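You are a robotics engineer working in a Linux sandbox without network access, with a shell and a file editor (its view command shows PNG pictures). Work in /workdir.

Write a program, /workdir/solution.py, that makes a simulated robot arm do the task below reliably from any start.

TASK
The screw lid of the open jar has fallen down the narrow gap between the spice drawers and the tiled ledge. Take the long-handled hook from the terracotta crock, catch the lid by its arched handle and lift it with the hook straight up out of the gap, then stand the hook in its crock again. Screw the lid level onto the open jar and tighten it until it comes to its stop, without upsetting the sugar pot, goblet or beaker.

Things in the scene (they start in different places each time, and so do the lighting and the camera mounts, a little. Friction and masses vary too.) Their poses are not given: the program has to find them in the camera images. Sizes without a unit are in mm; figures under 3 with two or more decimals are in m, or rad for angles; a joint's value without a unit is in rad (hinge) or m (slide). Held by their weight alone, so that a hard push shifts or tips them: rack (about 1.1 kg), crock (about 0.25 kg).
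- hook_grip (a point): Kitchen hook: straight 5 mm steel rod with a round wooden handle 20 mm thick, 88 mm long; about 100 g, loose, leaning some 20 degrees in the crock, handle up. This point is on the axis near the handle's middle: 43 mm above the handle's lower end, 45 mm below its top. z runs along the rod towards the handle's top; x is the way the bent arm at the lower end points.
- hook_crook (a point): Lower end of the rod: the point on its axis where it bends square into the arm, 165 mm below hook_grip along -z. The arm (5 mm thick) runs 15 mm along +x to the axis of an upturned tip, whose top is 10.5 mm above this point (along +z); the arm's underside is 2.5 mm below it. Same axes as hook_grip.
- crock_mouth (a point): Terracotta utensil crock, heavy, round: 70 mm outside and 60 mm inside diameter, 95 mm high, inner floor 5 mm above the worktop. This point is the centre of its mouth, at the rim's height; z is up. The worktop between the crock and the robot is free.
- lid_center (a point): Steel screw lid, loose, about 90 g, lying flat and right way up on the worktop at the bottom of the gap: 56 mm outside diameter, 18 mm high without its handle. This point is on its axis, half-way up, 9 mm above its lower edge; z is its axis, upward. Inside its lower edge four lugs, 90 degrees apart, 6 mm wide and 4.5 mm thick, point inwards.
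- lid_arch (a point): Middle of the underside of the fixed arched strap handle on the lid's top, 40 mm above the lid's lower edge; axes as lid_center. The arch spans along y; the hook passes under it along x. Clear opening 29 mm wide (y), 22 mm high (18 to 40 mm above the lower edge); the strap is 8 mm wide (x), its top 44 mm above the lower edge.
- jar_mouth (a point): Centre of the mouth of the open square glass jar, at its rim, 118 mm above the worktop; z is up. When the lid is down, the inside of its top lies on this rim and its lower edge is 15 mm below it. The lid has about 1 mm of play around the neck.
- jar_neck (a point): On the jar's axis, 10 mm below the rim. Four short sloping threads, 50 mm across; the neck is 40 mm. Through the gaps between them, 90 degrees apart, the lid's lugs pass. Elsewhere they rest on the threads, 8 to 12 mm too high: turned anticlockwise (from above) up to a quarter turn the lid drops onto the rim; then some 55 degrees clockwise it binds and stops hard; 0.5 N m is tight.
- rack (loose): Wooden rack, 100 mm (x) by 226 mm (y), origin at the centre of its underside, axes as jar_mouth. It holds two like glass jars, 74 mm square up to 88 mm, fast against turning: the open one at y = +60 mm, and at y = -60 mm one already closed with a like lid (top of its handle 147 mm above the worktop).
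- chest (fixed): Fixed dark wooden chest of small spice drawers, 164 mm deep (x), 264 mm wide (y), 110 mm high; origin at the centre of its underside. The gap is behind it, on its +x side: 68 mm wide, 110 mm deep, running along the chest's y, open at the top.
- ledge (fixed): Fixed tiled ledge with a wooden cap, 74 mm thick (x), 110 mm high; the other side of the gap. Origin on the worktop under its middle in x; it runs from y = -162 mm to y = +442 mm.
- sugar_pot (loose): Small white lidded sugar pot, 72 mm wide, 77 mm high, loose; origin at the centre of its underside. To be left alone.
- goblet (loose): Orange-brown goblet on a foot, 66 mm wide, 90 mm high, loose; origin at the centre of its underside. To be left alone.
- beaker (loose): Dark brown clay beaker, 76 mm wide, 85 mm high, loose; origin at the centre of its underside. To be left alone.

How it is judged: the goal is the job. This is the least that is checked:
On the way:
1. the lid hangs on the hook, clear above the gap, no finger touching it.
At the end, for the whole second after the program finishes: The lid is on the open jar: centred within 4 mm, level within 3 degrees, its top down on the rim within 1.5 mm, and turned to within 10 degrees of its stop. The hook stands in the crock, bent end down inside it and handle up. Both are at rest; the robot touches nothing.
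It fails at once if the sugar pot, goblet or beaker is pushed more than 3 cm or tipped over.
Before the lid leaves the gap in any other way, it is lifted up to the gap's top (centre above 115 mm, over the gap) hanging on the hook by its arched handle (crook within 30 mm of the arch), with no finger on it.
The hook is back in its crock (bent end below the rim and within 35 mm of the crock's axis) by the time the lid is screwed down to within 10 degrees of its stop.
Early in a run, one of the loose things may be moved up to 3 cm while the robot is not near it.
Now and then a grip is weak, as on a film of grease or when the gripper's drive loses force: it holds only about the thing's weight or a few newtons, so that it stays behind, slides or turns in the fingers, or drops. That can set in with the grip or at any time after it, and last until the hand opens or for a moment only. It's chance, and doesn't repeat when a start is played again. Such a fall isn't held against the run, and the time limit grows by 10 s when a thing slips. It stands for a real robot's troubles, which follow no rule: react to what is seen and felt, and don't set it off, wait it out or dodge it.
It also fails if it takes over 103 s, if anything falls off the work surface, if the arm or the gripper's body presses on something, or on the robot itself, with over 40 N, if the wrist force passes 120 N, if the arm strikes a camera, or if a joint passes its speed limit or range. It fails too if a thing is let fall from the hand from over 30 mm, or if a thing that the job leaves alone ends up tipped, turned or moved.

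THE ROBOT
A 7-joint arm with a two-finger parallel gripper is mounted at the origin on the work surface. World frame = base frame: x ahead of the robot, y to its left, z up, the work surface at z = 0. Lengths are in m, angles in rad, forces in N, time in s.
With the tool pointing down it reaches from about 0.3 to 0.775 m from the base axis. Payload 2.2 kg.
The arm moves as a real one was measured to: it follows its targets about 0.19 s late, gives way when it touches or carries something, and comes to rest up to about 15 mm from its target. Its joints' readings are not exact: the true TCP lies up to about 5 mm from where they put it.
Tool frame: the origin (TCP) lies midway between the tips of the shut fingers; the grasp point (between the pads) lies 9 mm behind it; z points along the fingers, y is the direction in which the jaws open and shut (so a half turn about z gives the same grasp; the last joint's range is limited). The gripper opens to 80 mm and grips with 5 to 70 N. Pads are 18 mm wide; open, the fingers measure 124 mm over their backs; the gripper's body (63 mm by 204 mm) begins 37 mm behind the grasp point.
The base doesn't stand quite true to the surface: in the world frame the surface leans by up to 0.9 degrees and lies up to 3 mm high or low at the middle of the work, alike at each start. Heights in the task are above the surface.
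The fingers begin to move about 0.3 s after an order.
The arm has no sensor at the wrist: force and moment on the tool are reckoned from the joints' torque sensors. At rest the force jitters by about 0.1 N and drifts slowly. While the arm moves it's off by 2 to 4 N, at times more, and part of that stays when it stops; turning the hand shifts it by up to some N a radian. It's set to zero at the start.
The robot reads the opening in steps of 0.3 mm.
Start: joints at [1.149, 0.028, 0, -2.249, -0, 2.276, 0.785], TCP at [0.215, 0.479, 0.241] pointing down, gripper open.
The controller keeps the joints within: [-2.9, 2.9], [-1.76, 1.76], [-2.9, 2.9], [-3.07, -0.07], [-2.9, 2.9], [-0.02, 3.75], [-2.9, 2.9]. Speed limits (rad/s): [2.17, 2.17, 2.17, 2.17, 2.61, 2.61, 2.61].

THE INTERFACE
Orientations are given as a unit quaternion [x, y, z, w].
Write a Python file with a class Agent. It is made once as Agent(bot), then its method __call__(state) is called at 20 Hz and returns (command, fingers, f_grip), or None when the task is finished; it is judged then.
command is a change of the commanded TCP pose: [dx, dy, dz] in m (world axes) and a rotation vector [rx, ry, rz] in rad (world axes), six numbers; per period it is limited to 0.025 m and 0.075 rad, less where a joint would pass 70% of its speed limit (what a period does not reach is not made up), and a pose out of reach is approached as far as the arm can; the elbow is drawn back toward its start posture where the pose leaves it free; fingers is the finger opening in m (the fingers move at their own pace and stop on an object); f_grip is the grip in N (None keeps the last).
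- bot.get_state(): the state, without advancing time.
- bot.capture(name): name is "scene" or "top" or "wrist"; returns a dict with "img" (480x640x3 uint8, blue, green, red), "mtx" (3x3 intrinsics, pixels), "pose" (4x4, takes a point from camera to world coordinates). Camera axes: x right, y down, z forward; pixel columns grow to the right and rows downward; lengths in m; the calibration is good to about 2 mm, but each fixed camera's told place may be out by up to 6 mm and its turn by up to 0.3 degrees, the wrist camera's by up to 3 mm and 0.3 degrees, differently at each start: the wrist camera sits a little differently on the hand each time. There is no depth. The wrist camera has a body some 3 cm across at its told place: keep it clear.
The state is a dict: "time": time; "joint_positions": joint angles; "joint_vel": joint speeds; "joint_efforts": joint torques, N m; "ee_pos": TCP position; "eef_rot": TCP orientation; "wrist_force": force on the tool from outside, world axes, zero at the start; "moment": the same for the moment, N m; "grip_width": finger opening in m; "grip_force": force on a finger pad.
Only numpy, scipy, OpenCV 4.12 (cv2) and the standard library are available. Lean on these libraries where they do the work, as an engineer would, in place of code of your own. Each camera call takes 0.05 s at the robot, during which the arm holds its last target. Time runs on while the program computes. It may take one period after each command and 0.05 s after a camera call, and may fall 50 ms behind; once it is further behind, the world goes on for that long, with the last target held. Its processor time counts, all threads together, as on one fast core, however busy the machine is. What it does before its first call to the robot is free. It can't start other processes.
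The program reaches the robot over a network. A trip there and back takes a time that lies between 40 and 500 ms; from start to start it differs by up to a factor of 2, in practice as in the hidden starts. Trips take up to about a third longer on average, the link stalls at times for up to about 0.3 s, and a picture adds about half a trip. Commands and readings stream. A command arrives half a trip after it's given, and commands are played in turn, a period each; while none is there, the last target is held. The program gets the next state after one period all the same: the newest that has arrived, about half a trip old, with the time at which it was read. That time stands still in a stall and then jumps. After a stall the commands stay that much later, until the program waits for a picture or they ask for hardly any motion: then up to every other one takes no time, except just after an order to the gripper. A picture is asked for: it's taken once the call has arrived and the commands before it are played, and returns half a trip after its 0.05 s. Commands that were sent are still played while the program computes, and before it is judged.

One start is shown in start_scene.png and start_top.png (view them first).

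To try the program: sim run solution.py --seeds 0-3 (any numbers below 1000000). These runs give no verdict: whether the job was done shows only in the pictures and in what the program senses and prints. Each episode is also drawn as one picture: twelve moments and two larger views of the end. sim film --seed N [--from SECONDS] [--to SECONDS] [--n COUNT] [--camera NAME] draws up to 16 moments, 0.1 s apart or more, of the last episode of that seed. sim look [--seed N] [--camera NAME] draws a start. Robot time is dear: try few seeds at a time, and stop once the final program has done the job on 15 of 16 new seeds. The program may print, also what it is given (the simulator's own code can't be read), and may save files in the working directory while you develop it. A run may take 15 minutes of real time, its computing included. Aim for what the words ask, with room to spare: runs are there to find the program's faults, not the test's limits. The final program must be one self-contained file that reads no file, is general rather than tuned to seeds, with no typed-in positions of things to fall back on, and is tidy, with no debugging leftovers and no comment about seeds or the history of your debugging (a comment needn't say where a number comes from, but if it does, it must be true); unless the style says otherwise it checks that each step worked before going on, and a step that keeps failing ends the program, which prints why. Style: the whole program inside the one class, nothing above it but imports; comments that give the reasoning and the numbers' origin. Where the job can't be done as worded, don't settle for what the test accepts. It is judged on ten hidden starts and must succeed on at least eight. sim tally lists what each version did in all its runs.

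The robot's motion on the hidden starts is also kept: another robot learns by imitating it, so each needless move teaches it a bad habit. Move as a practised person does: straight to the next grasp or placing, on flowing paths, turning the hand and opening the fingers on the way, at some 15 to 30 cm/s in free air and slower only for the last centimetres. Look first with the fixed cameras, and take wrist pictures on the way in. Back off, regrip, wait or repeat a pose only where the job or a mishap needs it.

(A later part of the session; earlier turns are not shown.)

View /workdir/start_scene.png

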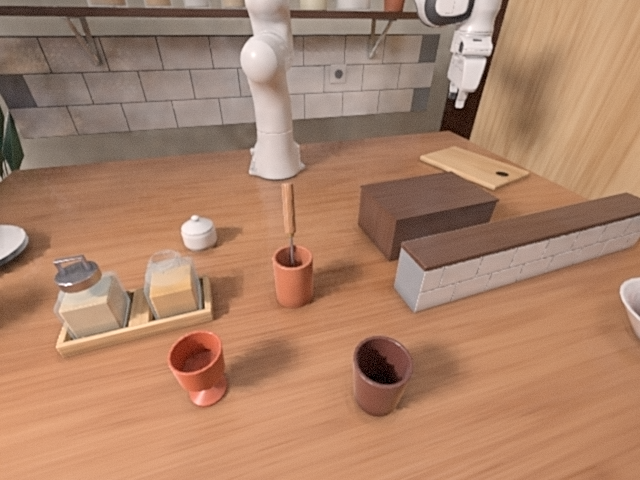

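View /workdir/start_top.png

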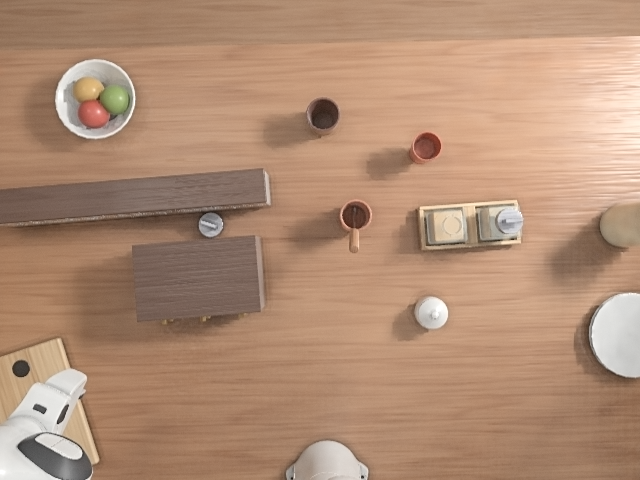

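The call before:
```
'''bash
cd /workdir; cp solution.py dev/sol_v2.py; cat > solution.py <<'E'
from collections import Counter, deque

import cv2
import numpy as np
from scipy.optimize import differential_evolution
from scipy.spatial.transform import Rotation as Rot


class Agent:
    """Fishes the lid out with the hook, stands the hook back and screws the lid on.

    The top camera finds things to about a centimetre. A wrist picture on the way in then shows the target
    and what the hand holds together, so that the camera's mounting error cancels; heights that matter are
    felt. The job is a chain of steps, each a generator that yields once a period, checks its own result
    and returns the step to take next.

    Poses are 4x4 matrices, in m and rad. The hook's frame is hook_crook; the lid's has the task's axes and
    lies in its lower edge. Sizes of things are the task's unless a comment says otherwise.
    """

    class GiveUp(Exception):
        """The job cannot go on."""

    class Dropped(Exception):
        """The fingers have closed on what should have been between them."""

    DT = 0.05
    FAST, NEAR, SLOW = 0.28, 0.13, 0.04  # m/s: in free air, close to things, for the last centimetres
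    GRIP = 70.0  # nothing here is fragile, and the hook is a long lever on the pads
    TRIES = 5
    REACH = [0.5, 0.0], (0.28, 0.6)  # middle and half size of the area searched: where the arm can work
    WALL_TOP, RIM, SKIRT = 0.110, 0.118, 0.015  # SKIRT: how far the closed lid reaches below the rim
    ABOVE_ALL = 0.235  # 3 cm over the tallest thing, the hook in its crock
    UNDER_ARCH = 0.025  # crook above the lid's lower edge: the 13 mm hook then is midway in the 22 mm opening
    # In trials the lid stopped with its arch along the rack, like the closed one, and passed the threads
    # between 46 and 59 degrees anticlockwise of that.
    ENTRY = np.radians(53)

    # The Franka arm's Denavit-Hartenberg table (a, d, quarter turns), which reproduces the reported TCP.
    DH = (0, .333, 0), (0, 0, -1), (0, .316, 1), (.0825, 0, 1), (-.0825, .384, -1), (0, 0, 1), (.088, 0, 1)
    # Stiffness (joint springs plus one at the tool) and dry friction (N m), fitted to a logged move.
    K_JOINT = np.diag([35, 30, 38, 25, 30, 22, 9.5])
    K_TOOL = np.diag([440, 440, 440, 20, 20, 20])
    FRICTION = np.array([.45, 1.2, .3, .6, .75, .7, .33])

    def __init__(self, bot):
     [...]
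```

View /workdir/pics/a.png

```text
== 6
0.42   find_crocks ([ 0.5825 -0.0711  0.    ]) L0.19 0.77 
0.42   find_hook [ 0.5825 -0.0711  0.      1.7987  0.4235 -0.0835] 0.71 0.63 
0.42   find_jar <[ 0.503  -0.2394  0.118 ] yaw 9.8> L0.45 0.77 
0.42   fit_lid <[0.567  0.1918 0.    ] yaw 59.7> L0.39 0.72 0.81 0.81 
0.42   find_lid <[0.567  0.1918 0.    ] yaw 59.7> L0.39 0.72 0.81 0.81 
in gap True
0.276176878
== 7
0.36   find_crocks ([ 0.6377 -0.0197  0.    ]) L0.36 0.8 
0.36   find_hook None 0.22 0.24 
0.36   find_jar <[ 0.4935 -0.2856  0.118 ] yaw 1.9> L0.46 0.71 
0.36   fit_lid <[ 0.5732  0.2746 -0.    ] yaw 138.7> L0.33 0.68 0.77 0.78 
0.36   find_lid <[ 0.5732  0.2746 -0.    ] yaw 138.7> L0.33 0.68 0.77 0.78 
in gap True
0.36   fit_lying_hook ([ 0.5401 -0.2376 -0.      0.0167], 0.2696) 0.24 0.27 
0.36   fit_lying_hook ([ 0.4395 -0.2396  0.      3.1589], 0.322) 0.2 0.32 
0.36   fit_lying_hook ([ 0.5887  0.3244 -0.      1.6882], 0.4838) 0.46 0.48 
0.36   fit_lying_hook ([ 0.5968  0.2359 -0.      4.7787], 0.4442) 0.42 0.44 
0.36   fit_lying_hook ([ 0.5406 -0.3298  0.      0.0838], 0.2429) 0.17 0.24 
0.36   fit_lying_hook ([ 0.4465 -0.3386  0.      3.2556], 0.2226) 0.21 0.22 
GIVEUP the hook has fallen where the hand cannot get at it
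1.0860109329999998
== 8
0.47   find_crocks ([ 0.5958 -0.0365  0.    ]) L0.27 0.79 
0.47   find_hook None 0.26 0.33 
0.47   find_jar <[ 0.5221 -0.2955  0.118 ] yaw -2.9> L0.46 0.76 
0.47   fit_lid <[0.5643 0.2988 0.    ] yaw 140.0> L0.40 0.76 0.79 0.81 
0.47   find_lid <[0.5643 0.2988 0.    ] yaw 140.0> L0.40 0.76 0.79 0.81 
in gap True
0.47   fit_lying_hook ([ 0.4754 -0.2466  0.      3.0827], 0.3398) 0.33 0.34 
0.47   fit_lying_hook ([ 0.5655 -0.2514  0.      6.2324], 0.2872) 0.28 0.29 
0.47   fit_lying_hook ([ 0.5681 -0.324  -0.      1.5186], 0.3739) 0.27 0.37 
0.47   fit_lying_hook ([ 0.5659 -0.3722 -0.      4.665 ], 0.3368) 0.31 0.34 
0.47   fit_lying_hook ([ 0.5645 -0.3479 -0.      1.5567], 0.4493) 0.41 0.45 
0.47   fit_lying_hook ([ 0.5599 -0.4586  0.      4.6319], 0.3313) 0.29 0.33 
0.47   find_lying_hook [ 0.5645 -0.3479 -0.      1.5567] 0.29 0.33 
1.0488363559999998
== 10
0.33   find_crocks ([ 0.5868 -0.0218  0.    ]) L0.23 0.74 
0.33   find_hook None 0.15 0.2 
0.33   find_jar <[ 0.524  -0.2724  0.118 ] yaw 14.4> L0.55 0.78 
0.33   fit_lid <[0.5127 0.2043 0.11  ] yaw 1.4> L0.30 0.73 0.74 0.75 
0.33   find_lid <[0.5127 0.2043 0.11  ] yaw 1.4> L0.30 0.73 0.74 0.75 
in gap False
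0.33   fit_lying_hook ([ 0.3625  0.2291 -0.      0.9018], 0.4605) 0.41 0.46 
0.33   fit_lying_hook ([0.3067 0.1578 0.     4.0436], 0.6053) 0.59 0.61 
0.33   fit_lying_hook ([ 0.544  -0.1973  0.      0.3106], 0.1543) 0.14 0.15 
0.33   fit_lying_hook ([ 0.4421 -0.2293 -0.      3.4354], 0.241) 0.17 0.24 
0.33   fit_lying_hook ([ 0.5843 -0.3042  0.      0.2673], 0.1938) 0.17 0.19 
0.33   fit_lying_hook ([ 0.482  -0.3276  0.      3.3233], 0.2227) 0.19 0.22 
0.33   find_lying_hook [0.3067 0.1578 0.     4.0436] 0.19 0.22 
0.7974414899999998
== 11
0.39   find_crocks ([ 0.6117 -0.039  -0.    ]) L0.15 0.65 
0.39   find_hook [ 0.6117 -0.039  -0.      2.7321  0.5209 -0.0239] 0.67 0.59 
0.39   find_jar <[ 0.5151 -0.2661  0.118 ] yaw 9.6> L0.69 0.75 
0.39   fit_lid <[ 0.5481  0.2606 -0.    ] yaw 173.3> L0.48 0.76 0.74 0.76 
0.39   find_lid <[ 0.5481  0.2606 -0.    ] yaw 173.3> L0.48 0.76 0.74 0.76 
in gap True
0.271962834
== 12
0.41   find_crocks ([ 0.608  -0.0025  0.    ]) L0.21 0.68 
0.41   find_hook [ 0.608  -0.0025  0.      3.3504  0.32   -0.2283] 0.73 0.7 
0.41   find_jar <[ 0.4862 -0.2762  0.118 ] yaw -1.6> L0.48 0.75 
0.41   fit_lid <[ 0.4587  0.1151 -0.    ] yaw 178.8> L0.44 0.7 0.64 0.65 
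0.41   find_lid <[ 0.4587  0.1151 -0.    ] yaw 178.8> L0.44 0.7 0.64 0.65 
in gap False
0.41   freest_yaw -1.199 
0.27446921700000004
== 13
0.31   find_crocks ([ 0.6145 -0.0654  0.    ]) L0.12 0.7 
0.31   find_hook [ 0.6145 -0.0654  0.      3.2752  0.4578 -0.1915] 0.67 0.63 
0.31   find_jar <[ 0.4972 -0.3007  0.118 ] yaw -3.0> L0.36 0.74 
0.31   fit_lid <[ 0.5125 -0.1507 -0.    ] yaw 158.5> L0.37 0.69 0.52 0.53 
0.31   find_lid <[ 0.5125 -0.1507 -0.    ] yaw 158.5> L0.37 0.69 0.52 0.53 
in gap False
0.31   freest_yaw 0.8032 
0.28985002200000043
```

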